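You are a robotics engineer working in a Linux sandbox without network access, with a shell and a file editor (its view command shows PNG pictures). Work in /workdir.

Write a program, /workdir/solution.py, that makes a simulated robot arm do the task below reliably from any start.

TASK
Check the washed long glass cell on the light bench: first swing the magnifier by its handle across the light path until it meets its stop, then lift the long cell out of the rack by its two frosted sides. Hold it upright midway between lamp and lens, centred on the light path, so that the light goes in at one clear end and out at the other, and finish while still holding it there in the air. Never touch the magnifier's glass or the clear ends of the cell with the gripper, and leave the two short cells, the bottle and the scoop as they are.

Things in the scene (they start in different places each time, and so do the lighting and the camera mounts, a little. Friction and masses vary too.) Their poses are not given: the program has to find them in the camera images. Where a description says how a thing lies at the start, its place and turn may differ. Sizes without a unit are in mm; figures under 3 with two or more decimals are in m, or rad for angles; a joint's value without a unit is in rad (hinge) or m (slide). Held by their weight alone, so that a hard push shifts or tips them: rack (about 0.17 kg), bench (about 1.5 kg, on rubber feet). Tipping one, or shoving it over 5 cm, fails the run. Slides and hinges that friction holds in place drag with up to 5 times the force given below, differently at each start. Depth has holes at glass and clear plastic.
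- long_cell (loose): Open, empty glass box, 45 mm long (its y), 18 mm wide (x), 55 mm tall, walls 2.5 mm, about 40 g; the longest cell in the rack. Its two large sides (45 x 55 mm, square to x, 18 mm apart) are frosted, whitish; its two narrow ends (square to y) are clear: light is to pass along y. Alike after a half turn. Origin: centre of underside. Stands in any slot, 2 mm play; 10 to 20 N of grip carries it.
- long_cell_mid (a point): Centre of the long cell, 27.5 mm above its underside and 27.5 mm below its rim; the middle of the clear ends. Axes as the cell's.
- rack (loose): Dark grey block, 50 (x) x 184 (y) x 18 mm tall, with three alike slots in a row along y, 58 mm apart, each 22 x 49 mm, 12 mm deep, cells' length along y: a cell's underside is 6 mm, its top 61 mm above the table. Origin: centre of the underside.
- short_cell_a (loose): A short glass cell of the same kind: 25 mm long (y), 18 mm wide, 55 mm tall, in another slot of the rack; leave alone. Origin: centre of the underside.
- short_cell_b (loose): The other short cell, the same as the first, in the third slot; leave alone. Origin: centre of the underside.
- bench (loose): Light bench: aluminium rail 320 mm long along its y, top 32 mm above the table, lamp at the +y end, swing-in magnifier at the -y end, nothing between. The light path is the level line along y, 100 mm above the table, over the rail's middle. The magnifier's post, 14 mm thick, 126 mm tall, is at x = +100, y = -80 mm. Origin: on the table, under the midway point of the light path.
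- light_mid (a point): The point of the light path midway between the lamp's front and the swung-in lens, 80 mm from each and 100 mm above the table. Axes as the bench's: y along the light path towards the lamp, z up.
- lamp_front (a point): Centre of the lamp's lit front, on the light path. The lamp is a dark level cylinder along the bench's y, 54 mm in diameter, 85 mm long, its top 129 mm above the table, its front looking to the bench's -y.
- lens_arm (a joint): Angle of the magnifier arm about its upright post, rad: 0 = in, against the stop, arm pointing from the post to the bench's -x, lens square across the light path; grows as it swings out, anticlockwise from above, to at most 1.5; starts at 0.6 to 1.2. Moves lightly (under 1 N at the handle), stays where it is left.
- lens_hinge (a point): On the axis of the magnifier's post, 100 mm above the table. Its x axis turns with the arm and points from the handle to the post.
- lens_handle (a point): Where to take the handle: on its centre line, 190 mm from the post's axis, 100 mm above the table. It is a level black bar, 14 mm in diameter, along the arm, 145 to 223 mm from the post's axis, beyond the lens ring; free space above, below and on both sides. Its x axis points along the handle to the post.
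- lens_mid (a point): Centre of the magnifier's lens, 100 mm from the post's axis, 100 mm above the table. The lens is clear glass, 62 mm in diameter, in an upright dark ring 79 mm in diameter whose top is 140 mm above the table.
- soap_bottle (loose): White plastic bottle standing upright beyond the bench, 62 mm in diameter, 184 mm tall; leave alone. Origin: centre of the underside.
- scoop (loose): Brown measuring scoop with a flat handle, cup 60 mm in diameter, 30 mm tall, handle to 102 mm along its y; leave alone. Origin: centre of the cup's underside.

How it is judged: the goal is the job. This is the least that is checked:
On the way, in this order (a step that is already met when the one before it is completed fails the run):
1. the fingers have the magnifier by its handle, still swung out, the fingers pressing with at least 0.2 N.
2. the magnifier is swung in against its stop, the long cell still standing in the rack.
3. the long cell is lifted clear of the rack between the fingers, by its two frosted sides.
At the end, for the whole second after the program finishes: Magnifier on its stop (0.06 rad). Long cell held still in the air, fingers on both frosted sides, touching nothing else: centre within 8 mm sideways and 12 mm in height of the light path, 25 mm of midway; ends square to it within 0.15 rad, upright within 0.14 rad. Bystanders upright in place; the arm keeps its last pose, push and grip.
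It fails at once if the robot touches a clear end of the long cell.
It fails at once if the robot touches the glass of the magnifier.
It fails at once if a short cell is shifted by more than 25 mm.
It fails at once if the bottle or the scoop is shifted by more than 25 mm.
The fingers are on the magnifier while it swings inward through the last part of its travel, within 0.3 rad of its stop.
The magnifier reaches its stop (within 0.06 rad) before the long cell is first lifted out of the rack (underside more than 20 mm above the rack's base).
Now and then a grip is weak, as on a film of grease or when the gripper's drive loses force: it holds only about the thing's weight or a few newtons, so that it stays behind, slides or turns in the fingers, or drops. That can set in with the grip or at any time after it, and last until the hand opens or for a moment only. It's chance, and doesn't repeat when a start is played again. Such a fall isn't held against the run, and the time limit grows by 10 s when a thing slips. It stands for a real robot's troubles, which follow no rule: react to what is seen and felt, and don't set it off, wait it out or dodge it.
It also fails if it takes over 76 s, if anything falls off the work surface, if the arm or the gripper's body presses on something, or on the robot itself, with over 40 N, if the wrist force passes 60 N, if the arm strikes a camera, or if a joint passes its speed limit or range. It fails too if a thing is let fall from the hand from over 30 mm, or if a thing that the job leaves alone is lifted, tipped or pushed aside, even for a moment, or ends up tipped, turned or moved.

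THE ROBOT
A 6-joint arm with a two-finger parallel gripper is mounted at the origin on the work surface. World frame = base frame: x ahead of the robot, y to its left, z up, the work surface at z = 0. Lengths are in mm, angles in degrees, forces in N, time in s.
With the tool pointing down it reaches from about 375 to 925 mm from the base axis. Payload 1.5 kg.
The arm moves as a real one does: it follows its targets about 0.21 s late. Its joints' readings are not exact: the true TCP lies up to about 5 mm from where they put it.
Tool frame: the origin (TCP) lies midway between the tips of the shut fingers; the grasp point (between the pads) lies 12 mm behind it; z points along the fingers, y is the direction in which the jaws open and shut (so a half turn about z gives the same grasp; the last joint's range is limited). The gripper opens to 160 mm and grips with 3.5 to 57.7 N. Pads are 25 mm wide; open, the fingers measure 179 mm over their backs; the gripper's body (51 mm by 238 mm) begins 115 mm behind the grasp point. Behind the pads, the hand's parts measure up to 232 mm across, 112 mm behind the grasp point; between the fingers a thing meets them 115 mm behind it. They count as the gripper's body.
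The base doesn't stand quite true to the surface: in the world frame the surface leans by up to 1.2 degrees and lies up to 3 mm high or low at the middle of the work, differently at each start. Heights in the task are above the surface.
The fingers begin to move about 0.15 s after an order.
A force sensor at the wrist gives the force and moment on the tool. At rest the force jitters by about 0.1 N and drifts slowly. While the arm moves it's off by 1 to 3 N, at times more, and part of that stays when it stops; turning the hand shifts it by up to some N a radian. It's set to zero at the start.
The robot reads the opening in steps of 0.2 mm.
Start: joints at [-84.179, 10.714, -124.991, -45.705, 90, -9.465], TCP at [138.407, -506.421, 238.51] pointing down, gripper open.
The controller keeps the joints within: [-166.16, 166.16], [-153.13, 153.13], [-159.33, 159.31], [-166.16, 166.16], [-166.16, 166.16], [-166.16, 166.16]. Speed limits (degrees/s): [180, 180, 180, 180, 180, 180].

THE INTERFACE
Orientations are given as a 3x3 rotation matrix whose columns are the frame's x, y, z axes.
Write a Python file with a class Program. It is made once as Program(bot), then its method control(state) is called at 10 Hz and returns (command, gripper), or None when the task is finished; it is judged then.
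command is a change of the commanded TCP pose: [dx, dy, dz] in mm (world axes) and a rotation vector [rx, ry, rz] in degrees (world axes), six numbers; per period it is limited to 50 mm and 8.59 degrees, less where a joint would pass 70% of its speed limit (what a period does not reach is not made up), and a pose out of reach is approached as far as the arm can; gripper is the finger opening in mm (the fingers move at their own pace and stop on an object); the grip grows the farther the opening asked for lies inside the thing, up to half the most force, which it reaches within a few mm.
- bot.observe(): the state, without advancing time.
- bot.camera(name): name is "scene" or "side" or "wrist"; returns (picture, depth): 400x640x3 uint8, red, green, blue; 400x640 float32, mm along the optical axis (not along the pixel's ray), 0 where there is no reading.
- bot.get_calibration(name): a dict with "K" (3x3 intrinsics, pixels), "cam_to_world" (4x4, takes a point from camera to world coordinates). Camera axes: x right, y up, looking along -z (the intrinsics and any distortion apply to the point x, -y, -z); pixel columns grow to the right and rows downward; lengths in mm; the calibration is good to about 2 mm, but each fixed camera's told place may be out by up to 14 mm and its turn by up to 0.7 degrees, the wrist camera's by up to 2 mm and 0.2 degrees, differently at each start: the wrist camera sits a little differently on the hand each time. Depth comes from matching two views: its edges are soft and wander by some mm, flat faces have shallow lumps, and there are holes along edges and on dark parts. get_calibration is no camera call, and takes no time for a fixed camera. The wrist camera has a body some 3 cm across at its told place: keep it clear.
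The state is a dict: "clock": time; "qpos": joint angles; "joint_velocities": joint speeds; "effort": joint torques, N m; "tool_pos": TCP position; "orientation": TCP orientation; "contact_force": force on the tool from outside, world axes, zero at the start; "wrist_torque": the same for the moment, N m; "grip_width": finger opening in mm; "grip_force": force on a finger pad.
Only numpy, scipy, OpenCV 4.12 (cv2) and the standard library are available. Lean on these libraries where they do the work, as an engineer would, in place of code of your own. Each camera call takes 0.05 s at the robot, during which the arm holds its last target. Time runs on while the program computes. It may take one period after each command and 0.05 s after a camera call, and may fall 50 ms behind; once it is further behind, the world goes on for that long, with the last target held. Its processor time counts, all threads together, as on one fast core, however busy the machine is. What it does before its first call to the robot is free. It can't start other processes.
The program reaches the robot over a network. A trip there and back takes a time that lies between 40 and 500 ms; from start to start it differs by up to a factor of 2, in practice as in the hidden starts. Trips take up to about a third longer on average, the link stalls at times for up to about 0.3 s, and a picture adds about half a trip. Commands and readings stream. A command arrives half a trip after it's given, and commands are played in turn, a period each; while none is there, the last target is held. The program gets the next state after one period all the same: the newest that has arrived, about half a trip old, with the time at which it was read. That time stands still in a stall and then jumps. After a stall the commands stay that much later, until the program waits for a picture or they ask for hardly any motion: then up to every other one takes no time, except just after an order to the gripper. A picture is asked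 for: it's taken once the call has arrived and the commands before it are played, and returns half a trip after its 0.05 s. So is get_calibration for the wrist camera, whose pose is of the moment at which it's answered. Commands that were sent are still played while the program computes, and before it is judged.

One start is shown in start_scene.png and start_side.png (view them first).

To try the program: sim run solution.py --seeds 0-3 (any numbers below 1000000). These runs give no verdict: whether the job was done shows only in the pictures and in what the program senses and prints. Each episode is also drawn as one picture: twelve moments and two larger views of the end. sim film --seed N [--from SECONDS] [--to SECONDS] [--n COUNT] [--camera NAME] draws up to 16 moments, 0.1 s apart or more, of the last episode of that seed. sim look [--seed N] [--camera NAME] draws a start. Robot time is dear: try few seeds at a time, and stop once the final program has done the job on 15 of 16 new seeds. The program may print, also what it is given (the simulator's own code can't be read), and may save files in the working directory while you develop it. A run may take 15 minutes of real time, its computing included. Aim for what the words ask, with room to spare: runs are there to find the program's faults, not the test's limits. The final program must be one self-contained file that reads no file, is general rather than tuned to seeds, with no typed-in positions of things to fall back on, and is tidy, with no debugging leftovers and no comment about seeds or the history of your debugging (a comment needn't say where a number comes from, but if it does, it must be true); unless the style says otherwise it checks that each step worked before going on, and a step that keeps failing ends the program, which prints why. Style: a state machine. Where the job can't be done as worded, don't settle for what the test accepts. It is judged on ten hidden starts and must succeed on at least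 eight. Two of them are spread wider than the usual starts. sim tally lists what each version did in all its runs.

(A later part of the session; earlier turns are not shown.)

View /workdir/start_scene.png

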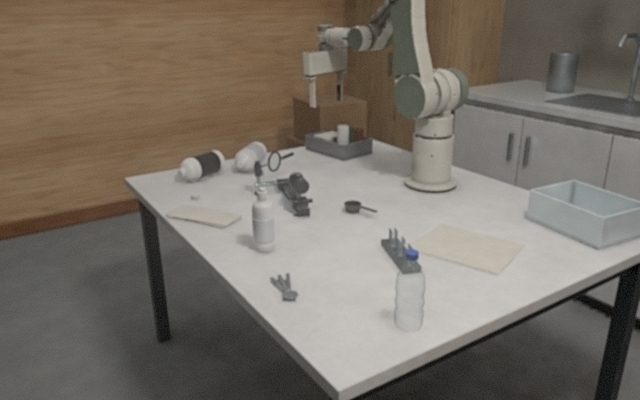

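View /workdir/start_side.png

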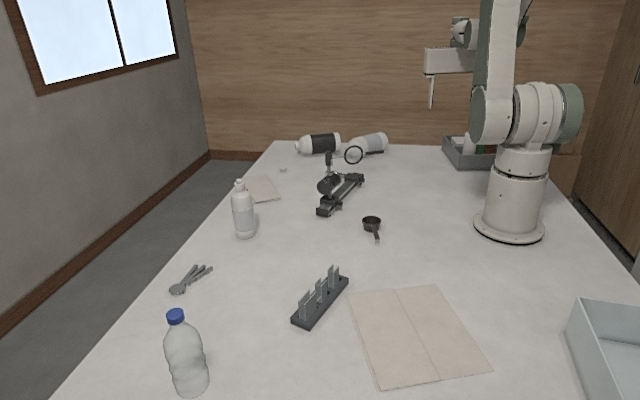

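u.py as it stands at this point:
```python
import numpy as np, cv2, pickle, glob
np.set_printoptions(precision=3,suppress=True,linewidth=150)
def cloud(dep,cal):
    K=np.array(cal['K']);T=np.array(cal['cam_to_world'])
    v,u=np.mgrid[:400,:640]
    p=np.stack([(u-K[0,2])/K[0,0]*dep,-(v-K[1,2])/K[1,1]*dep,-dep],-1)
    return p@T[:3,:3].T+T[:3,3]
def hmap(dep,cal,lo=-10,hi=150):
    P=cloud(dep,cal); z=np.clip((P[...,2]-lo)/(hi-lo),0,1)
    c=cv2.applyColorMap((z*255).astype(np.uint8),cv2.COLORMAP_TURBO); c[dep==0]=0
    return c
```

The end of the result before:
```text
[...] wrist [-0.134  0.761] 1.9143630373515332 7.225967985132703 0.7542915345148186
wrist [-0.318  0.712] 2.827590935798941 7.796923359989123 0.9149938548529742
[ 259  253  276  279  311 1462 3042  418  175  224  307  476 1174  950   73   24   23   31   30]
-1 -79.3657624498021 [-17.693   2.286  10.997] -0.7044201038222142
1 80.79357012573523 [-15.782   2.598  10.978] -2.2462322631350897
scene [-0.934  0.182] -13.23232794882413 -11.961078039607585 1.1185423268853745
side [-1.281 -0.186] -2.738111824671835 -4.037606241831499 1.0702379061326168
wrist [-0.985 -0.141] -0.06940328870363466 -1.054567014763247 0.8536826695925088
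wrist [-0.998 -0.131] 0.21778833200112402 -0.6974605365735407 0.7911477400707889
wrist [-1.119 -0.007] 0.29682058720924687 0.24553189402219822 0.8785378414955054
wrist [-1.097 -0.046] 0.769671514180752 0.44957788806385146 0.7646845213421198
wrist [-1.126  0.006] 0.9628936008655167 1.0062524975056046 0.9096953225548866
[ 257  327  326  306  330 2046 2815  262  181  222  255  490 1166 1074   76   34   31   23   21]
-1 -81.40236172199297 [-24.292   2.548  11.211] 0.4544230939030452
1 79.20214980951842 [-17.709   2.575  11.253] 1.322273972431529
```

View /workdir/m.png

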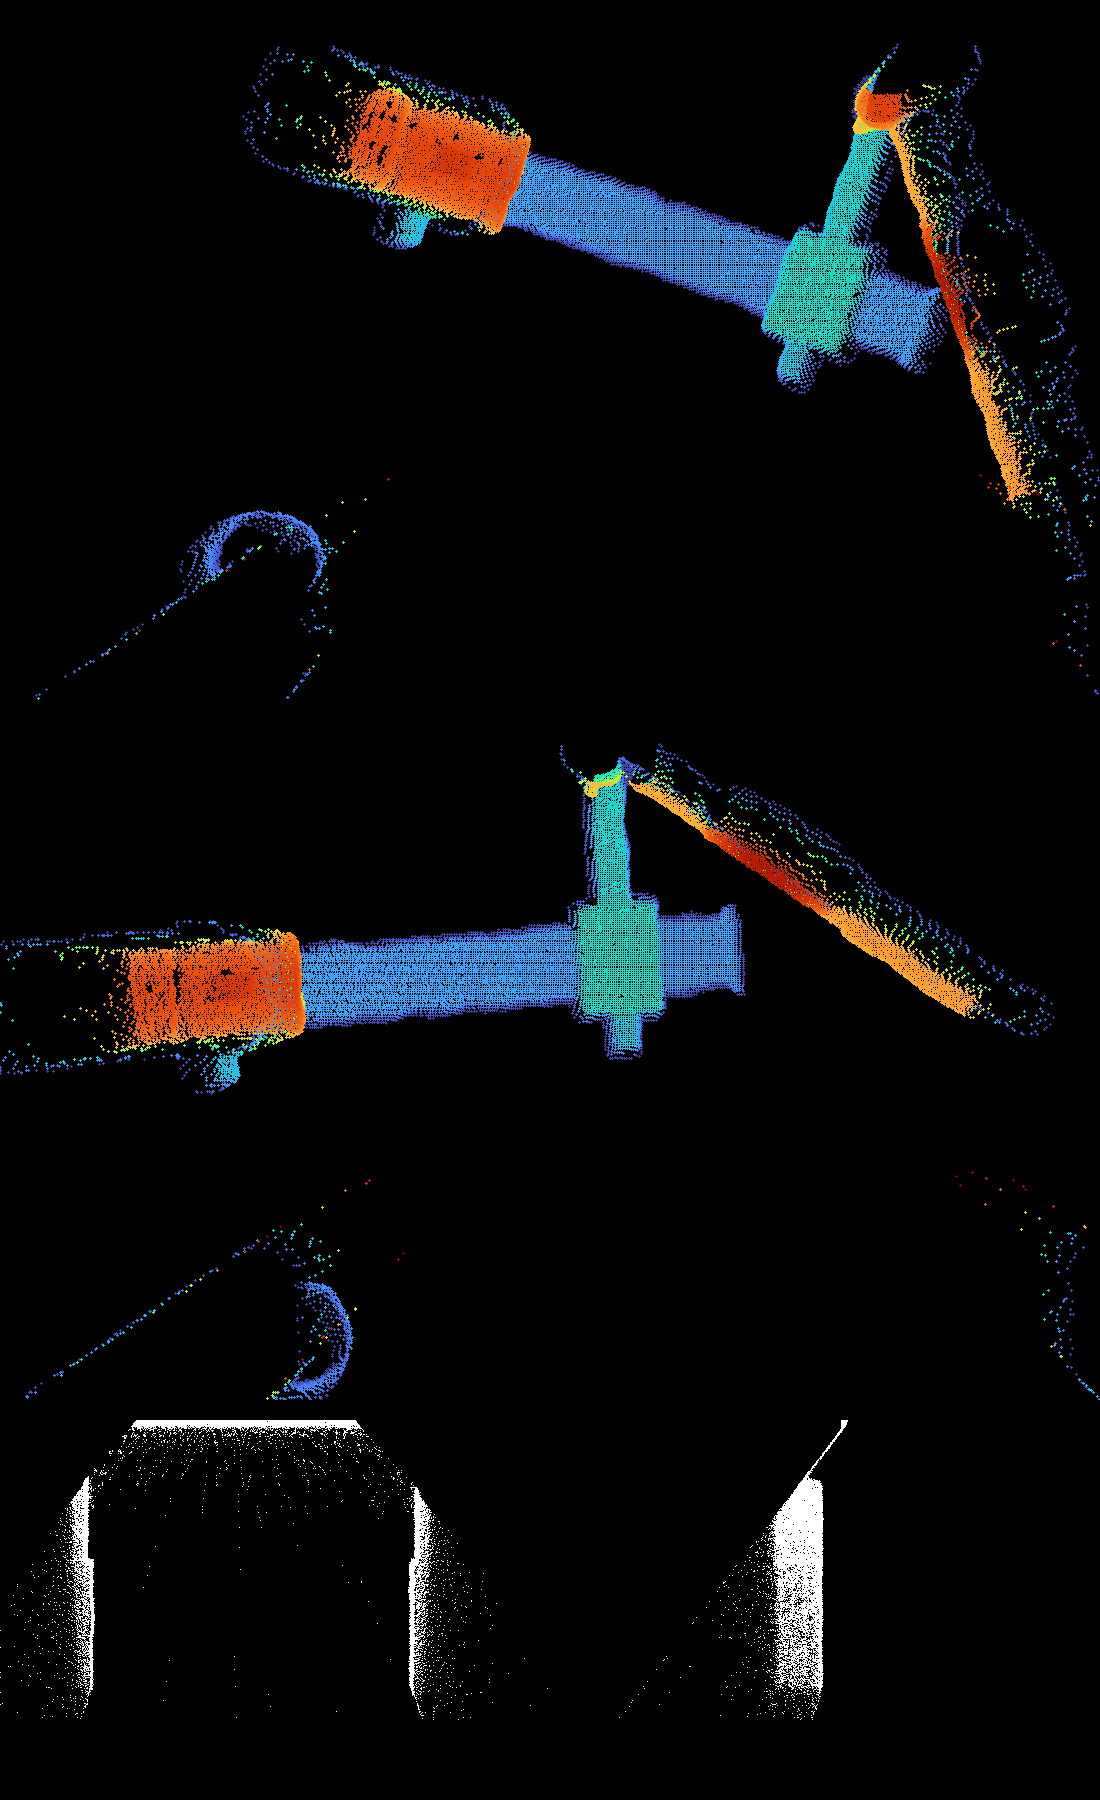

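```bash
cd /workdir; cat > solution.py <<'E'
"""Swing the magnifier onto its stop, then hold the long cell in the light path.

The fixed cameras give rough places; everything the hand acts on is measured with the wrist
camera. Glass gives no depth, so the cell is measured by the outline of its hole in the depth
picture. Poses are 4x4 matrices in the world frame; lengths in mm, angles in rad.
"""
from collections import Counter

import cv2
import numpy as np
from scipy.optimize import minimize
from scipy.spatial.transform import Rotation

cv2.setNumThreads(1)

# Bench, in its own frame.
LIGHT_HEIGHT = 100.0
RAIL_TOP = 32.0
CARRIAGE_TOP = 45.5
LAMP_FRONT_Y = 80.0
POST = np.array([100.0, -80.0])
HANDLE_RADIUS = 190.0
HANDLE_WIDTH = 14.0

# Rack and cells.
RACK_SIZE = np.array([50.0, 184.0])
RACK_TOP = 18.0
SLOT_FLOOR = 6.0
SLOT_YS = (-58.0, 0.0, 58.0)
CELL_SIZE = np.array([18.0, 45.0, 55.0])

# Top views for the pattern search: (x0, x1, y0, y1, lowest, highest, weight) for each patch.
BENCH_PATTERN = (
    (-18, 18, -120, 60, 18, 56, 1.0),       # rail
    (-22, 22, 85, 160, 85, 140, 1.0),       # lamp
    (20, 100, -88, -72, 25, 135, 0.5),      # bracket and post
    (-40, 40, -40, 55, 70, 200, -1.0),      # free light path
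    (36, 70, -45, 60, 15, 200, -0.5),       # free table on both sides
    (-70, -36, -45, 60, 15, 200, -0.5),
)
RACK_PATTERN = (
    (-25, 25, -92, 92, 9, 30, 1.0),         # block
    (38, 62, -100, 100, 9, 200, -0.5),      # free table all round
    (-62, -38, -100, 100, 9, 200, -0.5),
    (-30, 30, 105, 130, 9, 200, -0.5),
    (-30, 30, -130, -105, 9, 200, -0.5),
    (-25, 25, -92, 92, 75, 200, -1.0),      # nothing tall on it
)

# Hand and motion.
PERIOD = 0.1
REACH = (390.0, 900.0)
WIDE_OPEN = 160.0
APPROACH_OPENING = 46.0
HANDLE_GRIP = 12.0
CELL_GRIP = 14.0
GRASP_HEIGHT = 20.0         # fingertips above the underside of the cell
TRAVEL_HEIGHT = 240.0
MAX_TRIES = 4
HAND_DOWN = np.diag([1.0, -1.0, -1.0, 1.0])


class Failure(Exception):
    """The job can't go on."""


# ---------------------------------------------------------------------------- geometry

def pose(x=0.0, y=0.0, z=0.0, yaw=0.0, pitch=0.0, roll=0.0):
    result = np.eye(4)
    result[:3, :3] = Rotation.from_euler("ZYX", [yaw, pitch, roll]).as_matrix()
    result[:3, 3] = x, y, z
    return result


def apply(frame, points):
    return np.asarray(points) @ frame[:3, :3].T + frame[:3, 3]


def local(frame, points):
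    return (np.asarray(points) - frame[:3, 3]) @ frame[:3, :3]


def relative(frame, other):
    return np.linalg.solve(frame, other)


def heading(frame):
    return np.arctan2(frame[1, 0], frame[0, 0])


def wrap(angle):
    return (angle + np.pi) % (2 * np.pi) - np.pi


def difference(start, end):
    """Shift and rotation vector, in world axes, that lead from one pose to another."""
    return end[:3, 3] - start[:3, 3], Rotation.from_matrix(end[:3, :3] @ start[:3, :3].T).as_rotvec()


def raised(frame, height):
    return pose(z=height) @ frame


def box_corners(low, high):
    return np.array(np.meshgrid(*zip(low, high))).reshape(3, -1).T


def within(points, low, high):
    return points[np.all((points > low) & (points < high), axis=1)]


def middle(values):
    """Middle of the range of the values, strays left out."""
    return np.percentile(values, [3, 97], axis=0).mean(axis=0)


def hand_over(frame, x=0.0, y=0.0, z=0.0, yaw=0.0):
    """Tool pose that points down at a place in a level frame."""
    return frame @ pose(x, y, z, yaw) @ HAND_DOWN


def wrist_angle(tool):
    """Roughly the last joint's angle for a tool pose that points down."""
    return wrap(np.arctan2(tool[1, 3], tool[0, 3]) - heading(tool))


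def easier_turn(tool):
    """The tool pose or its half turn, whichever keeps the last joint nearer its middle."""
    return min(tool, tool @ pose(yaw=np.pi), key=lambda option: abs(wrist_angle(option)))


def in_reach(tool):
    result = tool.copy()
    radius = np.linalg.norm(tool[:2, 3])
    result[:2, 3] *= np.clip(radius, *REACH) / radius
    return result


def arm_frame(bench, angle):
    """Frame on the table under the magnifier's post, x pointing from the handle to the post."""
    return bench @ pose(*POST, yaw=angle)


# ---------------------------------------------------------------------------- perception

class View:
    """One picture as points in the world, with the table plane seen in it."""

    def __init__(self, picture, depth, intrinsics, camera):
        self.intrinsics, self.camera = np.asarray(intrinsics), np.asarray(camera)
        self.valid = depth > 0
        rows, columns = np.indices(depth.shape)
        (fx, _, cx), (_, fy, cy), _ = self.intrinsics
        rays = np.dstack([(columns - cx) / fx, (cy - rows) / fy, -np.ones(depth.shape)])
        self.cloud = apply(self.camera, rays * depth[..., None])
        self.points = self.cloud[self.valid]
        self.grey = cv2.cvtColor(picture, cv2.COLOR_RGB2GRAY)[self.valid]
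        self.table = self._fit_table()
        self.holes = cv2.morphologyEx((~self.valid).astype(np.uint8), cv2.MORPH_OPEN, np.ones((3, 3)))

    def _fit_table(self):
        points = within(self.points[::17], (-100, -900, -40), (1000, 900, 40))
        if len(points) < 200:
            raise Failure("the table is not in view")
        design = np.c_[points[:, :2], np.ones(len(points))]
        plane = np.array([0.0, 0.0, np.median(points[:, 2])])
        for tolerance in (15, 8, 4, 2.5, 2):
            near = abs(design @ plane - points[:, 2]) < tolerance
            plane = np.linalg.lstsq(design[near], points[near, 2], rcond=None)[0]
        return pose(z=plane[2], pitch=-plane[0], roll=plane[1])

    def on_table(self, frame):
        """The same place and heading, on the table as this picture shows it."""
        seen = relative(self.table, frame)
        return self.table @ pose(*seen[:2, 3], yaw=heading(seen))

    def outline(self, points):
        """Convex outline of world points in the picture, in pixels."""
        seen = local(self.camera, points) * (1, -1, -1) @ self.intrinsics.T
        return cv2.convexHull((seen[:, :2] / seen[:, 2:]).astype(np.float32))[:, 0]


def search_pattern(view, pattern, dark_only=False, cell=6.0):
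    """Best (score, pose) of a height pattern among the things on the table within reach."""
    points = local(view.table, view.points)
    radius = np.linalg.norm(points[:, :2], axis=1)
    keep = (points[:, 2] > 9) & (points[:, 2] < 200) & (radius > 200) & (radius < 1050)
    if dark_only:
        keep &= view.grey < 0.72 * np.median(view.grey[abs(points[:, 2]) < 3])
    points = points[keep]
    if len(points) < 30:
        return 0.0, view.table
    corner = points[:, :2].min(axis=0) - 5 * cell
    index = np.rint((points[:, :2] - corner) / cell).astype(int)
    layers = {}
    for low, high in {patch[4:6] for patch in pattern}:
        layer = np.zeros(index.max(axis=0) + 6, np.float32)
        layer[tuple(index[(points[:, 2] > low) & (points[:, 2] < high)].T)] = 1
        layers[low, high] = cv2.morphologyEx(layer, cv2.MORPH_CLOSE, np.ones((3, 3)))
    half = int(max(abs(edge) for patch in pattern for edge in patch[:4]) / cell) + 2
    grid = (np.indices((2 * half + 1, 2 * half + 1)) - half) * cell
    full_score = sum(patch[6] for patch in pattern if patch[6] > 0)
    best = (0.0, view.table)
    for yaw in np.radians(np.arange(0, 360, 8)):
        x = np.cos(yaw) * grid[0] + np.sin(yaw) * grid[1]
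        y = np.cos(yaw) * grid[1] - np.sin(yaw) * grid[0]
        kernels = {band: np.zeros(x.shape, np.float32) for band in layers}
        for x0, x1, y0, y1, low, high, weight in pattern:
            inside = (x >= x0) & (x <= x1) & (y >= y0) & (y <= y1)
            kernels[low, high] += inside * np.float32(weight / inside.sum() / full_score)
        score = sum(cv2.filter2D(layers[band], -1, kernels[band], borderType=cv2.BORDER_CONSTANT)
                    for band in layers)
        if score.max() > best[0]:
            place = np.array(np.unravel_index(score.argmax(), score.shape)) * cell + corner
            best = (float(score.max()), view.table @ pose(*place, yaw=yaw))
    return best


def measure_bench(view, bench):
    """Refine a bench pose from the rail, the lamp and the carriage; None if they don't fit."""
    bench = view.on_table(bench)
    points = view.points[local(view.table, view.points)[:, 2] > 20]
    for _ in range(3):
        seen = local(bench, points)
        rail = [within(seen, (-35, y, RAIL_TOP - 4), (35, y + 25, RAIL_TOP + 4))
                for y in (-145, -50, -25, 0, 25)]
        lamp = [within(seen, (-42, y, 115), (42, y + 25, 136)) for y in (90, 115, 140)]
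        centres = np.array([middle(part) for part in rail + lamp
                            if len(part) > 100 and np.ptp(part[:, 0]) > 32])
        front = within(seen, (-15, 50, 105), (15, 110, 135))
        carriage = within(seen, (-20, -125, CARRIAGE_TOP - 4), (20, -35, CARRIAGE_TOP + 4))
        if len(centres) < 4 or len(front) < 50 or len(carriage) < 100:
            return None
        slope, offset = np.polyfit(centres[:, 1], centres[:, 0], 1)
        shifts = np.percentile(front[:, 1], 8) - LAMP_FRONT_Y, middle(carriage[:, 1]) - POST[1]
        bench = bench @ pose(offset, np.mean(shifts), yaw=-np.arctan(slope))
    scatter = np.std(centres[:, 0] - slope * centres[:, 1])
    return bench if scatter < 2.5 and np.ptp(shifts) < 8 else None


def measure_arm(view, bench):
    """Angle of the magnifier's arm, from its handle or else its ring; None if it isn't seen."""
    seen = local(bench, view.points)
    seen = seen[(seen[:, 2] > LIGHT_HEIGHT) & (seen[:, 2] < 145)]
    spokes = POST - seen[:, :2]
    radius, angle = np.linalg.norm(spokes, axis=1), np.arctan2(spokes[:, 1], spokes[:, 0])
    swept = (angle > -0.25) & (angle < 1.65)
    handle = swept & (radius > 152) & (radius < 218) & (seen[:, 2] < 112)
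    ring = swept & (radius > 70) & (radius < 130) & (seen[:, 2] > 125)
    for part in (handle, ring):
        if part.sum() > 60:
            near = part & (abs(angle - np.median(angle[part])) < 0.08)
            if near.sum() > 0.6 * part.sum():
                return float(middle(angle[near]))
    return None


def measure_rack(view, rack):
    """Refine a rack pose from the rectangle of its top; None if the size is wrong."""
    rack = view.on_table(rack)
    top = within(local(rack, view.points), (-45, -115, RACK_TOP - 4), (45, 115, RACK_TOP + 4))
    corner = np.array([-46, -116])
    mask = np.zeros((232, 92), np.uint8)
    mask[tuple(np.rint(top[:, :2] - corner).astype(int).T[::-1])] = 1
    mask = cv2.morphologyEx(mask, cv2.MORPH_CLOSE, np.ones((3, 3)))
    mask = cv2.morphologyEx(mask, cv2.MORPH_OPEN, np.ones((4, 4)))
    if mask.sum() < 1500:
        return None
    centre, size, degrees = cv2.minAreaRect(cv2.findNonZero(mask))
    if np.any(abs(np.sort(size) - RACK_SIZE) > 9):
        return None
    return rack @ pose(*(centre + corner), yaw=np.radians((degrees + 45) % 90 - 45))


class Silhouette:
    """Compares the outline of the long cell at a trial pose with the holes in a wrist picture."""

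    def __init__(self, view, tool, opening, hidden=0.0):
        self.view = view
        self.corners = box_corners(CELL_SIZE * (-0.5, -0.5, 0) + (0, 0, hidden), CELL_SIZE * (0.5, 0.5, 1))
        self.known = np.ones(view.holes.shape, np.float32)
        for side in (-1, 1):
            finger = box_corners((-14, side * (opening / 2 - 0.5), -130), (14, side * (opening / 2 + 12), 2))
            cv2.fillConvexPoly(self.known, np.rint(view.outline(apply(tool, finger))).astype(np.int32), 0)
        self.evidence = self.known * (2.0 * view.holes - 1).astype(np.float32)

    def _sums(self, cell):
        """Sums of the evidence and of the pixels free of the fingers inside the outline."""
        outline = self.view.outline(apply(cell, self.corners))
        limit = self.known.shape[::-1]
        x0, y0 = np.clip(outline.min(axis=0) - 2, 0, limit).astype(int)
        x1, y1 = np.clip(outline.max(axis=0) + 3, 0, limit).astype(int)
        if x1 <= x0 or y1 <= y0:
            return 0.0, 0.0
        fine = np.zeros((4 * (y1 - y0), 4 * (x1 - x0)), np.float32)
        cv2.fillConvexPoly(fine, np.rint(((outline - (x0, y0)) * 4 + 1.5) * 16).astype(np.int32), 1, shift=4)
        cover = cv2.resize(fine, (x1 - x0, y1 - y0), interpolation=cv2.INTER_AREA)
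        return (float((cover * self.evidence[y0:y1, x0:x1]).sum()),
                float((cover * self.known[y0:y1, x0:x1]).sum()))

    def filled(self, cell):
        """Share of the outline that is hole: 1 where the cell really is."""
        evidence, area = self._sums(cell)
        return 0.5 + 0.5 * evidence / area if area > 150 else 0.0

    def gain(self, cell):
        return self._sums(cell)[0]

    def fit(self, start, steps):
        """Best pose near the start; steps maps each free coordinate of pose() to its scale."""
        centre = pose(z=CELL_SIZE[2] / 2)
        back = np.linalg.inv(centre)

        def trial(values):
            return start @ centre @ pose(**{name: value * steps[name]
                                            for name, value in zip(steps, values)}) @ back

        simplex = np.vstack([np.zeros(len(steps)), np.eye(len(steps))])
        found = minimize(lambda values: 2 * values @ values - self.gain(trial(values)), simplex[0],
                         method="Nelder-Mead",
                         options={"initial_simplex": simplex, "xatol": 0.03, "fatol": 1, "maxfev": 200})
        return trial(found.x)


STANDING = {"x": 3.0, "y": 3.0, "yaw": 0.06}
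IN_FINGERS = {"y": 2.0, "z": 4.0, "roll": 0.08}


# ---------------------------------------------------------------------------- the job

class Program:
    """State machine. Each state is a generator that yields commands and returns the next state."""

    def __init__(self, bot):
        self.bot = bot
        self.state = None
        self.target = None              # commanded tool pose
        self.opening = WIDE_OPEN
        self.hand_eye = None
        self.wrist_intrinsics = None
        self.tries = Counter()
        self.bench_guesses, self.rack_guesses = [], []
        self.bench = self.rack = self.cell = None
        self.arm_angle = None
        self.held = None                # pose of the cell in the tool frame
        self.machine = self.run()

    def control(self, state):
        self.state = state
        command = next(self.machine, None)
        return None if command is None else (command, self.opening)

    def run(self):
        self.target = self.tool
        step = self.survey
        try:
            while step is not None:
                self.tries[step.__name__] += 1
                if self.tries[step.__name__] > MAX_TRIES:
                    raise Failure(f"step '{step.__name__}' keeps failing")
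                self.report(step.__name__)
                step = yield from step()
            self.report("done: the long cell is held in the light path")
        except Failure as reason:
            self.report(f"giving up: {reason}")

    def report(self, text):
        print(f"{self.state['clock']:5.1f} s  {text}")

    # ------------------------------------------------------------------------ motion

    @property
    def tool(self):
        result = np.eye(4)
        result[:3, :3], result[:3, 3] = self.state["orientation"], self.state["tool_pos"]
        return result

    @property
    def force(self):
        return np.asarray(self.state["contact_force"])

    def command(self, target):
        shift, turn = difference(self.target, target)
        self.target = target
        return np.r_[shift, np.degrees(turn)]

    def wait(self, periods):
        for _ in range(periods):
            yield np.zeros(6)

    def glide(self, path, duration):
        """Follow path(0..1) with a smooth start and end."""
        for t in np.linspace(0, 1, max(int(np.ceil(duration / PERIOD)), 3) + 1)[1:]:
            yield self.command(path(t * t * (3 - 2 * t)))

    def move(self, goal, speed=300.0):
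        """Straight move; the hand turns the way that keeps the last joint in its range."""
        start = self.target
        shift, _ = difference(start, goal)
        swing = wrap(np.arctan2(goal[1, 3], goal[0, 3]) - np.arctan2(start[1, 3], start[0, 3]))
        yaw = swing - (wrist_angle(goal) - wrist_angle(start))
        _, tilt = difference(pose(yaw=yaw) @ start, goal)

        def path(share):
            result = pose(yaw=share * yaw) @ start
            result[:3, :3] = Rotation.from_rotvec(share * tilt).as_matrix() @ result[:3, :3]
            result[:3, 3] = start[:3, 3] + share * shift
            return result

        distance = np.linalg.norm(shift)
        yield from self.glide(path, max(distance / speed, np.sqrt(distance / 250),
                                        np.hypot(yaw, np.linalg.norm(tilt)) / 0.9))

    def settle(self):
        """Wait until the arm rests; returns whether it rests at its target."""
        began = self.state["clock"]
        for _ in range(30):
            shift, turn = difference(self.tool, self.target)
            if np.abs(self.state["joint_velocities"]).max() < 0.8:
                if np.linalg.norm(shift) < 1.2 and np.linalg.norm(turn) < 0.005:
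                    return True
                if self.state["clock"] > began + 1.5:
                    break
            yield np.zeros(6)
        return False

    def go(self, goal, speed=300.0):
        """Move through free space and come to rest at the goal."""
        for _ in range(3):
            yield from self.move(goal, speed)
            if (yield from self.settle()):
                return
            self.target = self.tool
        raise Failure(f"the arm does not reach {np.round(goal[:3, 3])}")

    def travel(self, goal):
        """Go to a pose by way of a height that clears everything on the table."""
        if self.target[2, 3] < TRAVEL_HEIGHT - 30:
            yield from self.move(raised(self.target, TRAVEL_HEIGHT - self.target[2, 3]))
        if goal[2, 3] < TRAVEL_HEIGHT - 30:
            yield from self.move(raised(goal, TRAVEL_HEIGHT - goal[2, 3]))
        yield from self.go(goal)

    def descend(self, goal):
        """Lower the open hand; backs off and returns False if it meets something."""
        start, rest = self.target, self.force[2]
        for command in self.move(goal, speed=70.0):
            yield command
            if self.force[2] - rest > 8:
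                break
        else:
            yield from self.settle()
            if self.force[2] - rest < 5:
                return True
        self.report("the hand met something on its way down")
        yield from self.go(start)
        return False

    def set_fingers(self, opening):
        """Order an opening and wait until the fingers have moved and stopped."""
        self.opening = opening
        first = last = self.state
        for _ in range(30):
            yield np.zeros(6)
            width = self.state["grip_width"]
            if abs(width - opening) < 1.0:
                return
            if self.state["clock"] > last["clock"] + 0.15:
                if abs(width - last["grip_width"]) < 0.3 and abs(width - first["grip_width"]) > 2:
                    return
                last = self.state

    def holds(self, width, force):
        return abs(self.state["grip_width"] - width) < 2.5 and self.state["grip_force"] > force

    # ------------------------------------------------------------------------ looking

    def look(self):
        """Wrist picture, taken with the arm at rest."""
        picture, depth = self.bot.camera("wrist")
        self.state = self.bot.observe()
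        if self.hand_eye is None:
            self.calibrate_wrist(picture, depth)
        return View(picture, depth, self.wrist_intrinsics, self.tool @ self.hand_eye)

    def calibrate_wrist(self, picture, depth):
        """Take the told camera mount and correct it sideways so that the open pads lie evenly."""
        told = self.bot.get_calibration("wrist")
        self.wrist_intrinsics = told["K"]
        self.hand_eye = relative(self.tool, np.asarray(told["cam_to_world"]))
        seen = local(self.tool, View(picture, depth, told["K"], told["cam_to_world"]).points)
        pads = [within(seen * (1, side, 1), (-7, 70, -35), (7, 90, -8))[:, 1] for side in (1, -1)]
        if min(map(len, pads)) > 50:
            error = (np.median(pads[0]) - np.median(pads[1])) / 2
            self.hand_eye[1, 3] -= np.clip(error, -3, 3)

    def silhouette(self, view, hidden=0.0):
        return Silhouette(view, self.tool, self.state["grip_width"], hidden)

    def bench_viewpoint(self, bench):
        return in_reach(easier_turn(hand_over(bench, -20, -35, 330)))

    # ------------------------------------------------------------------------ states

    def survey(self):
        """Rough places of the bench and the rack, from both fixed cameras."""
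        benches, racks = [], []
        for name in ("side", "scene"):
            told = self.bot.get_calibration(name)
            view = View(*self.bot.camera(name), told["K"], told["cam_to_world"])
            benches.append(search_pattern(view, BENCH_PATTERN))
            racks.append(search_pattern(view, RACK_PATTERN, dark_only=True))
        self.bench_guesses, self.rack_guesses = (
            [place for score, place in sorted(found, key=lambda item: -item[0]) if score > 0.15]
            for found in (benches, racks))
        yield from self.wait(1)
        return self.find_bench if self.bench_guesses and self.rack_guesses else self.survey

    def find_bench(self):
        """Measure the bench and the magnifier's angle from above."""
        guess = self.bench_guesses.pop(0)
        yield from self.travel(self.bench_viewpoint(guess))
        view = self.look()
        score, rough = search_pattern(view, BENCH_PATTERN)
        self.bench = measure_bench(view, rough)
        self.arm_angle = None if self.bench is None else measure_arm(view, self.bench)
        if self.arm_angle is not None:
            return self.take_handle
        self.bench_guesses.insert(0 if score > 0.5 else len(self.bench_guesses), rough if score > 0.5 else guess)
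        return self.find_bench

    def handle_pose(self, angle, lift=0.0):
        return hand_over(arm_frame(self.bench, angle), -HANDLE_RADIUS, 0, LIGHT_HEIGHT - 12 + lift, self.handle_turn)

    def take_handle(self):
        """Close the fingers on the handle from above."""
        self.handle_turn = 0.0
        self.opening = APPROACH_OPENING
        yield from self.travel(self.handle_pose(self.arm_angle, lift=125))
        angle = measure_arm(self.look(), self.bench)
        if angle is None:
            self.bench_guesses.insert(0, self.bench)
            return self.find_bench
        self.report(f"arm {self.arm_angle:.3f} {angle:.3f}")
        self.arm_angle = angle
        yield from self.move(self.handle_pose(angle, lift=35))
        if (yield from self.descend(self.handle_pose(angle))):
            yield from self.set_fingers(HANDLE_GRIP)
            if self.holds(HANDLE_WIDTH, force=0.5):
                return self.swing_in
            self.report("the fingers are not on the handle")
            yield from self.set_fingers(APPROACH_OPENING)
        return self.take_handle

    def swing_in(self):
        """Lead the handle round the post, then creep on until the stop is felt."""
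        start, near = self.arm_angle, min(self.arm_angle, 0.04)
        yield from self.glide(lambda share: self.handle_pose(start + share * (near - start)),
                              (start - near) / 0.4)
        yield from self.settle()
        for angle in np.arange(near, -0.03, -0.003):
            yield self.command(self.handle_pose(angle))
        yield from self.settle()
        yield from self.set_fingers(APPROACH_OPENING)
        return self.check_magnifier

    def check_magnifier(self):
        """Confirm that the magnifier is in, and measure the bench again in case it has shifted."""
        yield from self.move(raised(self.target, 80))
        self.opening = WIDE_OPEN
        yield from self.go(self.bench_viewpoint(self.bench))
        view = self.look()
        bench = measure_bench(view, self.bench)
        angle = None if bench is None else measure_arm(view, bench)
        if angle is None:
            raise Failure("the magnifier is not seen after the swing")
        self.report(f"arm {angle:.3f} bench moved {relative(self.bench, bench)[:3,3]} {heading(relative(self.bench, bench)):.4f}")
        self.bench, self.arm_angle = bench, angle
        return self.find_cell if angle < 0.03 else self.take_handle

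    def find_cell(self):
        """Measure the rack and tell the long cell from the short ones."""
        guess = self.rack_guesses.pop(0)
        self.opening = WIDE_OPEN
        yield from self.travel(in_reach(easier_turn(hand_over(guess, z=220)) @ pose(x=-35)))
        view = self.look()
        score, rough = search_pattern(view, RACK_PATTERN, dark_only=True)
        self.rack = measure_rack(view, rough)
        if self.rack is not None:
            shape = self.silhouette(view, hidden=RACK_TOP - SLOT_FLOOR)
            slots = [self.rack @ pose(y=y, z=SLOT_FLOOR) for y in SLOT_YS]
            shares = np.array([shape.filled(slot) for slot in slots])
            self.report(f"slots {shares}")
            second, best = np.sort(shares)[-2:]
            if best > 0.85 and best - second > 0.08:
                self.cell = shape.fit(slots[shares.argmax()], STANDING)
                return self.take_cell
        self.rack_guesses.insert(0 if score > 0.4 else len(self.rack_guesses), rough if score > 0.4 else guess)
        return self.find_cell

    def take_cell(self):
        self.opening = APPROACH_OPENING
        grasp = easier_turn(hand_over(self.cell, z=GRASP_HEIGHT, yaw=np.pi / 2))
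        yield from self.go(raised(grasp, 75))
        shape = self.silhouette(self.look(), hidden=RACK_TOP - SLOT_FLOOR)
        cell = shape.fit(self.cell, STANDING)
        self.report(f"cell {relative(self.cell, cell)[:3,3]} {heading(relative(self.cell, cell)):.3f} {shape.filled(cell)} in rack {relative(self.rack, cell)[:3,3]} {heading(relative(self.rack, cell)):.3f}")
        self.cell = cell
        grasp = easier_turn(hand_over(self.cell, z=GRASP_HEIGHT, yaw=np.pi / 2))
        yield from self.move(raised(grasp, 50))
        yield from self.descend(grasp)
        yield from self.set_fingers(CELL_GRIP)
        self.held = relative(self.tool, self.cell)
        return self.lift

    def inspect(self):
        shape = self.silhouette(self.look())
        expected = self.tool @ self.held
        cell = shape.fit(expected, IN_FINGERS)
        d = relative(expected, cell)
        self.report(f"held {d[:3,3]} {Rotation.from_matrix(d[:3,:3]).as_rotvec()} {shape.filled(expected):.3f} {shape.filled(cell):.3f} {self.state['grip_force']} {self.state['grip_width']}")

    def lift(self):
        yield from self.go(raised(self.target, 70), speed=80)
        self.inspect()
        return self.carry

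    def carry(self):
        final = easier_turn(hand_over(self.bench, z=LIGHT_HEIGHT - CELL_SIZE[2] / 2 + GRASP_HEIGHT, yaw=np.pi / 2))
        def at(x, y):
            return self.bench @ pose(x, y) @ relative(self.bench, final)
        yield from self.move(at(-75, 220))
        yield from self.go(at(-75, 0))
        self.inspect()
        yield from self.go(final)
        self.inspect()
        return None
E
cat > mkdev.py <<'E'
# builds dev.py = solution + recorder
import sys
src=open('solution.py').read()
src+='''
import pickle, time
np.set_printoptions(precision=3,suppress=True)
class _Bot:
    def __init__(s,b): s.b=b; s.shots=[]; s.cal={}
    def observe(s): return s.b.observe()
    def get_calibration(s,n):
        s.cal[n]=s.b.get_calibration(n); return s.cal[n]
    def camera(s,n):
        r=s.b.camera(n); s.shots.append((n,r,s.b.observe())); return r
_P=Program
class Program(_P):
    def __init__(s,bot):
        s.log=[]; s.msgs=[]; super().__init__(_Bot(bot))
    def report(s,t):
        s.msgs.append((s.state['clock'],t)); super().report(t)
    def control(s,st):
        try: r=super().control(st)
        except Exception:
            import traceback; print(traceback.format_exc()); r=None
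        s.log.append((st,s.target,s.opening))
        if r is None:
            for n in ('side','scene','wrist'): s.bot.camera(n)
            f=f'/workdir/d/r_{time.time():.2f}.pkl'; print(f)
            pickle.dump(dict(shots=s.bot.shots,cal=s.bot.cal,log=s.log,msgs=s.msgs,he=s.hand_eye,bench=s.bench,rack=s.rack,cell=s.cell,held=s.held),open(f,'wb'))
        return r
'''
if len(sys.argv)>1: src+=open(sys.argv[1]).read()
open('dev.py','w').write(src)
E
cat > t1.py <<'E'
from u import *
import solution as S, time
def V(r,cal): return S.View(*r,cal['K'],cal['cam_to_world'])
def ps(T): return None if T is None else (T[:3,3].round(1),round(float(np.degrees(S.heading(T))),1))
for f in sorted(glob.glob('d/g0*')):
    D=pickle.load(open(f,'rb'))
    for n in('side','scene'):
        t=time.time();v=V(*D[n]);b=S.search_pattern(v,S.BENCH_PATTERN);r=S.search_pattern(v,S.RACK_PATTERN,True)
        print(n,round(b[0],2),ps(b[1]),round(r[0],2),ps(r[1]),time.time()-t)
for f in sorted(glob.glob('d/g1*')):
    D,_=pickle.load(open(f,'rb'))
    for n,r,cal,st in D[2:4]:
        t=time.time();v=V(r,cal);b=S.search_pattern(v,S.BENCH_PATTERN);B=S.measure_bench(v,b[1])
        print(round(b[0],2),ps(b[1]),ps(B),B is not None and S.measure_arm(v,B),time.time()-t)
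    for n,r,cal,st in D[4:]:
        t=time.time();v=V(r,cal);b=S.search_pattern(v,S.RACK_PATTERN,True);B=S.measure_rack(v,b[1])
        print(round(b[0],2),ps(b[1]),ps(B),time.time()-t)
        if B is None: continue
        T=np.eye(4);T[:3,:3]=st['orientation'];T[:3,3]=st['tool_pos']
        sh=S.Silhouette(v,T,160,12);sl=[B@S.pose(y=y,z=6) for y in S.SLOT_YS];f_=[sh.filled(s) for s in sl]
        t=time.time();c=sh.fit(sl[np.argmax(f_)],S.STANDING);print('   ',np.array(f_),ps(c),ps(S.relative(B,c)),sh.filled(c),time.time()-t)
E
OMP_NUM_THREADS=1 python3 t1.py
```

```text
side 0.68 (array([454.7, -48.4,   7.7]), -8.0) 0.62 (array([316.7, 149.6,   3.9]), 80.0) 1.4109041690826416
scene 0.91 (array([462.5, -35.2,  -5. ]), -16.0) 0.54 (array([546.4, 390.8,  -2.6]), 160.0) 1.9958434104919434
side 0.99 (array([595. , -76.9, -10.8]), -16.0) 0.55 (array([427. , 127. ,  -8.5]), -144.0) 0.8033525943756104
scene 0.83 (array([577.1, -85.8, -23.5]), -16.0) 0.51 (array([403.1,  60.9, -20.6]), -48.0) 1.9861631393432617
side 0.64 (array([553.3, -19.4,  -3.4]), 0.0) 0.55 (array([355.3,  82.6,   0.7]), 48.0) 1.44118332862854
scene 0.88 (array([565.4, -14.3, -14.6]), 0.0) 0.47 (array([349.4,  27.7, -11. ]), -48.0) 2.0333406925201416
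side 0.92 (array([ 574.8, -117.6,  -16.1]), -24.0) 0.59 (array([532.9, 320.3,  -7.8]), 0.0) 1.5018129348754883
scene 0.58 (array([ 572.2, -131. ,    2.2]), -16.0) 0.53 (array([530.3, 324.9,  10.9]), -176.0) 2.042546510696411
1.0 (array([ 582.8, -113.8,    0.9]), -16.0) (array([ 580.9, -111.8,    0.9]), -19.3) 0.6727261395322239 0.3082265853881836
0.81 (array([ 576.5, -120. ,    0.9]), -16.0) (array([ 580.2, -111.9,    1. ]), -19.1) 0.6669245020982553 0.2824263572692871
0.7 (array([525.2, 326. ,   6.1]), -0.0) (array([529.5, 322.2,   6.1]), 2.7) 0.11553359031677246
    [0.659 0.63  0.976] (array([527.1, 380. ,  12.8]), 2.5) (array([ 0.4, 57.9,  6. ]), -0.3) 0.9803512274810546 0.005387306213378906
0.67 (array([528.7, 321.3,   6.1]), 0.0) (array([529.6, 322.6,   6.1]), 2.4) 0.10264205932617188
    [0.696 0.627 0.976] (array([526.5, 379.7,  12.9]), 2.3) (array([-0.6, 57.3,  6. ]), -0.1) 0.9903870110455942 0.00556492805480957
0.77 (array([530.8, 334.5,   6.9]), 0.0) None 0.10907411575317383
0.96 (array([560.8,  -8.9,  -0.8]), 0.0) (array([562.9, -10.1,  -0.8]), 4.8) 0.8873165706072186 0.3151988983154297
0.91 (array([559.8,  -5.3,  -0.5]), 0.0) (array([562.9,  -9.8,  -0.5]), 4.7) 0.8874777591066421 0.29170823097229004
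0.72 (array([513.1, 446.2,   0.3]), -16.0) (array([515.8, 440.6,   0.2]), -17.8) 0.11965560913085938
    [0.97  0.542 0.605] (array([497.6, 384.2,   6.6]), -17.5) (array([ -0.3, -59.3,   6. ]), 0.2) 0.985239179954442 0.005454063415527344
0.45 (array([518.3, 447.9,   0.4]), 160.0) (array([513.3, 439.1,   0.5]), 162.3) 0.1112375259399414
    [0.641 0.596 0.957] (array([497.2, 384.3,   6.8]), 162.4) (array([-1.2, 57.2,  6. ]), 0.1) 0.994503996140211 0.00698399543762207
0.99 (array([517.1, 435.8,   1.1]), -16.0) (array([515.6, 437. ,   1.1]), -17.6) 0.12496232986450195
    [0.881 0.521 0.493] (array([496.9, 381.8,   7.5]), -17.7) (array([ -1.2, -58.3,   6. ]), -0.0) 0.9377301456444078 0.006125688552856445
```

```bash
cd /workdir; python3 - <<'E'
s=open('solution.py').read()
a=s.index('# Top views for the pattern');b=s.index('# Hand and motion.')
s=s[:a]+'''# Top views for the pattern search: (x0, x1, y0, y1, what is there, weight) for each patch.
HEIGHT_BANDS = {"low": (18, 56), "high": (80, 140), "raised": (12, 200)}
BENCH_PATTERN = (
    (-18, 18, -120, 60, "low", 1.0),        # rail
    (-22, 22, 85, 160, "high", 1.0),        # lamp
    (20, 100, -88, -72, "raised", 0.5),     # bracket and post
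    (-40, 40, -40, 55, "high", -1.0),       # free light path
    (36, 70, -45, 60, "raised", -0.5),      # free table on both sides
    (-70, -36, -45, 60, "raised", -0.5),
)
RACK_PATTERN = (
    (-25, 25, -92, 92, "dark", 1.0),        # block
    (-10, 10, -75, 75, "glass", 0.7),       # cells
    (38, 62, -100, 100, "dark", -0.5),      # bare table all round
    (-62, -38, -100, 100, "dark", -0.5),
    (-30, 30, 110, 135, "dark", -0.3),
    (-30, 30, -135, -110, "dark", -0.3),
    (-60, 60, -92, 92, "high", -1.0),       # nothing tall there
)

'''+s[b:]
a=s.index('class View:');b=s.index('    def _fit_table')
s=s[:a]+'''class View:
    """One picture as points in the world, with the table plane seen in it."""

    def __init__(self, picture, depth, intrinsics, camera):
        self.intrinsics, self.camera = np.asarray(intrinsics), np.asarray(camera)
        self.valid = depth > 0
        rows, columns = np.indices(depth.shape)
        (fx, _, cx), (_, fy, cy), _ = self.intrinsics
        self.rays = np.dstack([(columns - cx) / fx, (cy - rows) / fy, -np.ones(depth.shape)])
        self.points = apply(self.camera, self.rays[self.valid] * depth[self.valid, None])
        self.grey = cv2.cvtColor(picture, cv2.COLOR_RGB2GRAY)
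        self.table = self._fit_table()
        holes = cv2.morphologyEx((~self.valid).astype(np.uint8), cv2.MORPH_CLOSE, SMALL_KERNEL)
        self.holes = cv2.morphologyEx(holes, cv2.MORPH_OPEN, SMALL_KERNEL)

'''+s[b:]
a=s.index('def search_pattern');b=s.index('def measure_bench')
s=s[:a]+'''    def cast(self, pixels, height):
        """Where the rays of the chosen pixels reach a height, in the table's frame."""
        camera = relative(self.table, self.camera)
        rays = self.rays[pixels] @ camera[:3, :3].T
        rays = rays[rays[:, 2] < -0.05]
        return camera[:3, 3] + rays * (height - camera[2, 3]) / rays[:, 2:]

    def layer(self, kind):
        """Points of one kind named in the patterns, in the table's frame."""
        if kind == "glass":
            return self.cast(self.holes > 0, SLOT_FLOOR + 0.6 * CELL_SIZE[2])
        points = local(self.table, self.points)
        if kind == "dark":
            grey = self.grey[self.valid]
            dark = grey < 0.72 * np.median(grey[abs(points[:, 2]) < 3])
            return points[dark & (points[:, 2] > 4) & (points[:, 2] < 30)]
        low, high = HEIGHT_BANDS[kind]
        return points[(points[:, 2] > low) & (points[:, 2] < high)]


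def search_pattern(view, pattern, low=WORK_AREA[0], high=WORK_AREA[1], cell=7.0):
    """Best (score, pose) of a top-view pattern within a rectangle of the table."""
    layers = {}
    for kind in {patch[4] for patch in pattern}:
        layer = np.zeros(((high - low) / cell).astype(int) + 2, np.float32)
        layer[tuple(np.rint((within(view.layer(kind)[:, :2], low, high) - low) / cell).astype(int).T)] = 1
        layers[kind] = cv2.morphologyEx(layer, cv2.MORPH_CLOSE, SMALL_KERNEL)
    half = int(max(abs(edge) for patch in pattern for edge in patch[:4]) / cell) + 2
    grid = (np.indices((2 * half + 1, 2 * half + 1)) - half) * cell
    full_score = sum(max(patch[5], 0) for patch in pattern)
    best = (0.0, view.table)
    for yaw in np.radians(np.arange(0, 360, 8)):
        x = np.cos(yaw) * grid[0] + np.sin(yaw) * grid[1]
        y = np.cos(yaw) * grid[1] - np.sin(yaw) * grid[0]
        kernels = {kind: np.zeros(x.shape, np.float32) for kind in layers}
        for x0, x1, y0, y1, kind, weight in pattern:
            inside = (x >= x0) & (x <= x1) & (y >= y0) & (y <= y1)
            kernels[kind] += inside * np.float32(weight / inside.sum() / full_score)
        score = sum(cv2.filter2D(layers[kind], -1, kernels[kind], borderType=cv2.BORDER_CONSTANT)
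                    for kind in layers)
        if score.max() > best[0]:
            place = np.array(np.unravel_index(score.argmax(), score.shape)) * cell + low
            best = (float(score.max()), view.table @ pose(*place, yaw=yaw))
    return best


def search_near(view, pattern, guess):
    return search_pattern(view, pattern, guess[:2, 3] - 260, guess[:2, 3] + 260, cell=5.0)


'''+s[b:]
s=s.replace("[:, 0]\n\n\n    def cast","[:, 0]\n\n    def cast")
s=s.replace("HAND_DOWN = np.diag([1.0, -1.0, -1.0, 1.0])\n","HAND_DOWN = np.diag([1.0, -1.0, -1.0, 1.0])\nWORK_AREA = np.array([[100.0, -800.0], [1000.0, 800.0]])\nSMALL_KERNEL = np.ones((3, 3), np.uint8)\n")
s=s.replace("search_pattern(view, RACK_PATTERN, dark_only=True))","search_pattern(view, RACK_PATTERN))")
s=s.replace("score, rough = search_pattern(view, RACK_PATTERN, dark_only=True)","score, rough = search_near(view, RACK_PATTERN, guess)")
s=s.replace("score, rough = search_pattern(view, BENCH_PATTERN)","score, rough = search_near(view, BENCH_PATTERN, guess)")
open('solution.py','w').write(s)
E
sed -i 's/RACK_PATTERN,True/RACK_PATTERN/' t1.py; OMP_NUM_THREADS=1 python3 t1.py
```

```text
side 0.7 (array([449.9, -58. ,   7.6]), -8.0) 0.78 (array([526.9, 404. ,   7.4]), 152.0) 0.6494040489196777
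scene 0.94 (array([463.9, -37. ,  -5. ]), -16.0) 0.79 (array([547.9, 390. ,  -2.5]), 160.0) 0.6342449188232422
side 0.99 (array([597. , -79. , -10.8]), -16.0) 0.73 (array([547.9, 452.9,  -0.9]), 168.0) 0.6116821765899658
scene 0.87 (array([576. , -86. , -23.5]), -16.0) 0.59 (array([527. , 431.9, -12.3]), -16.0) 0.6279194355010986
side 0.69 (array([554.9, -23. ,  -3.5]), 0.0) 0.76 (array([512.8, 432. ,  -3.9]), 160.0) 0.635866641998291
scene 0.92 (array([561.9, -16. , -14.6]), 0.0) 0.57 (array([520. , 397. , -12.3]), 152.0) 0.6148645877838135
side 0.93 (array([ 589.9, -114. ,  -16.2]), -16.0) 0.8 (array([534. , 319.9,  -7.8]), 0.0) 0.6160829067230225
scene 0.6 (array([ 569., -142.,    2.]), -16.0) 0.72 (array([527. , 326.9,  11. ]), -176.0) 0.6077790260314941
1.0 (array([ 583. , -114. ,    0.9]), -16.0) (array([ 580.9, -111.8,    0.9]), -19.3) 0.6727254291414473 0.3796732425689697
0.88 (array([ 576. , -121. ,    0.9]), -16.0) (array([ 580.2, -111.9,    1. ]), -19.1) 0.6669230367831273 0.37607383728027344
0.97 (array([534. , 313. ,   5.9]), -0.0) (array([529.8, 322.3,   6.1]), 2.8) 0.3263101577758789
    [0.673 0.652 0.993] (array([527. , 380. ,  12.8]), 2.5) (array([ 0. , 57.9,  6. ]), -0.2) 0.9938347159889387 0.005746126174926758
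0.96 (array([527. , 320. ,   6.1]), -176.0) (array([528.1, 320. ,   6.1]), -177.4) 0.31705379486083984
    [0.933 0.622 0.688] (array([526.6, 379.6,  12.9]), -177.0) (array([ -1.2, -59.7,   6. ]), 0.5) 0.9936157864190366 0.008614540100097656
0.93 (array([534. , 334. ,   6.9]), -176.0) None 0.3086247444152832
0.99 (array([561.9, -16. ,  -0.8]), 8.0) (array([562.9, -10.1,  -0.8]), 4.8) 0.8873165604022664 0.36322760581970215
0.93 (array([554.9,  -2. ,  -0.4]), 0.0) (array([562.9,  -9.8,  -0.5]), 4.7) 0.8874684304985947 0.3750741481781006
0.94 (array([512.9, 439. ,   0.3]), 160.0) (array([513.2, 439.3,   0.3]), 162.3) 0.3119161128997803
    [0.602 0.551 0.934] (array([497.7, 384.4,   6.6]), 162.5) (array([-1.8, 57.1,  6. ]), 0.1) 0.9937964694612964 0.005379915237426758
0.79 (array([519.9, 446. ,   0.3]), -16.0) (array([516. , 440.2,   0.4]), -17.6) 0.3206806182861328
    [0.979 0.607 0.652] (array([497.2, 384.3,   6.8]), -17.5) (array([ -1.1, -59.1,   6. ]), 0.0) 0.9949434548163069 0.006003618240356445
0.94 (array([512.9, 432. ,   1.1]), -16.0) (array([515.5, 437.2,   1.1]), -17.3) 0.32071971893310547
    [0.921 0.565 0.532] (array([496.9, 381.9,   7.4]), -17.5) (array([ -1.3, -58.3,   6. ]), -0.1) 0.9839307787391842 0.006723642349243164
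```

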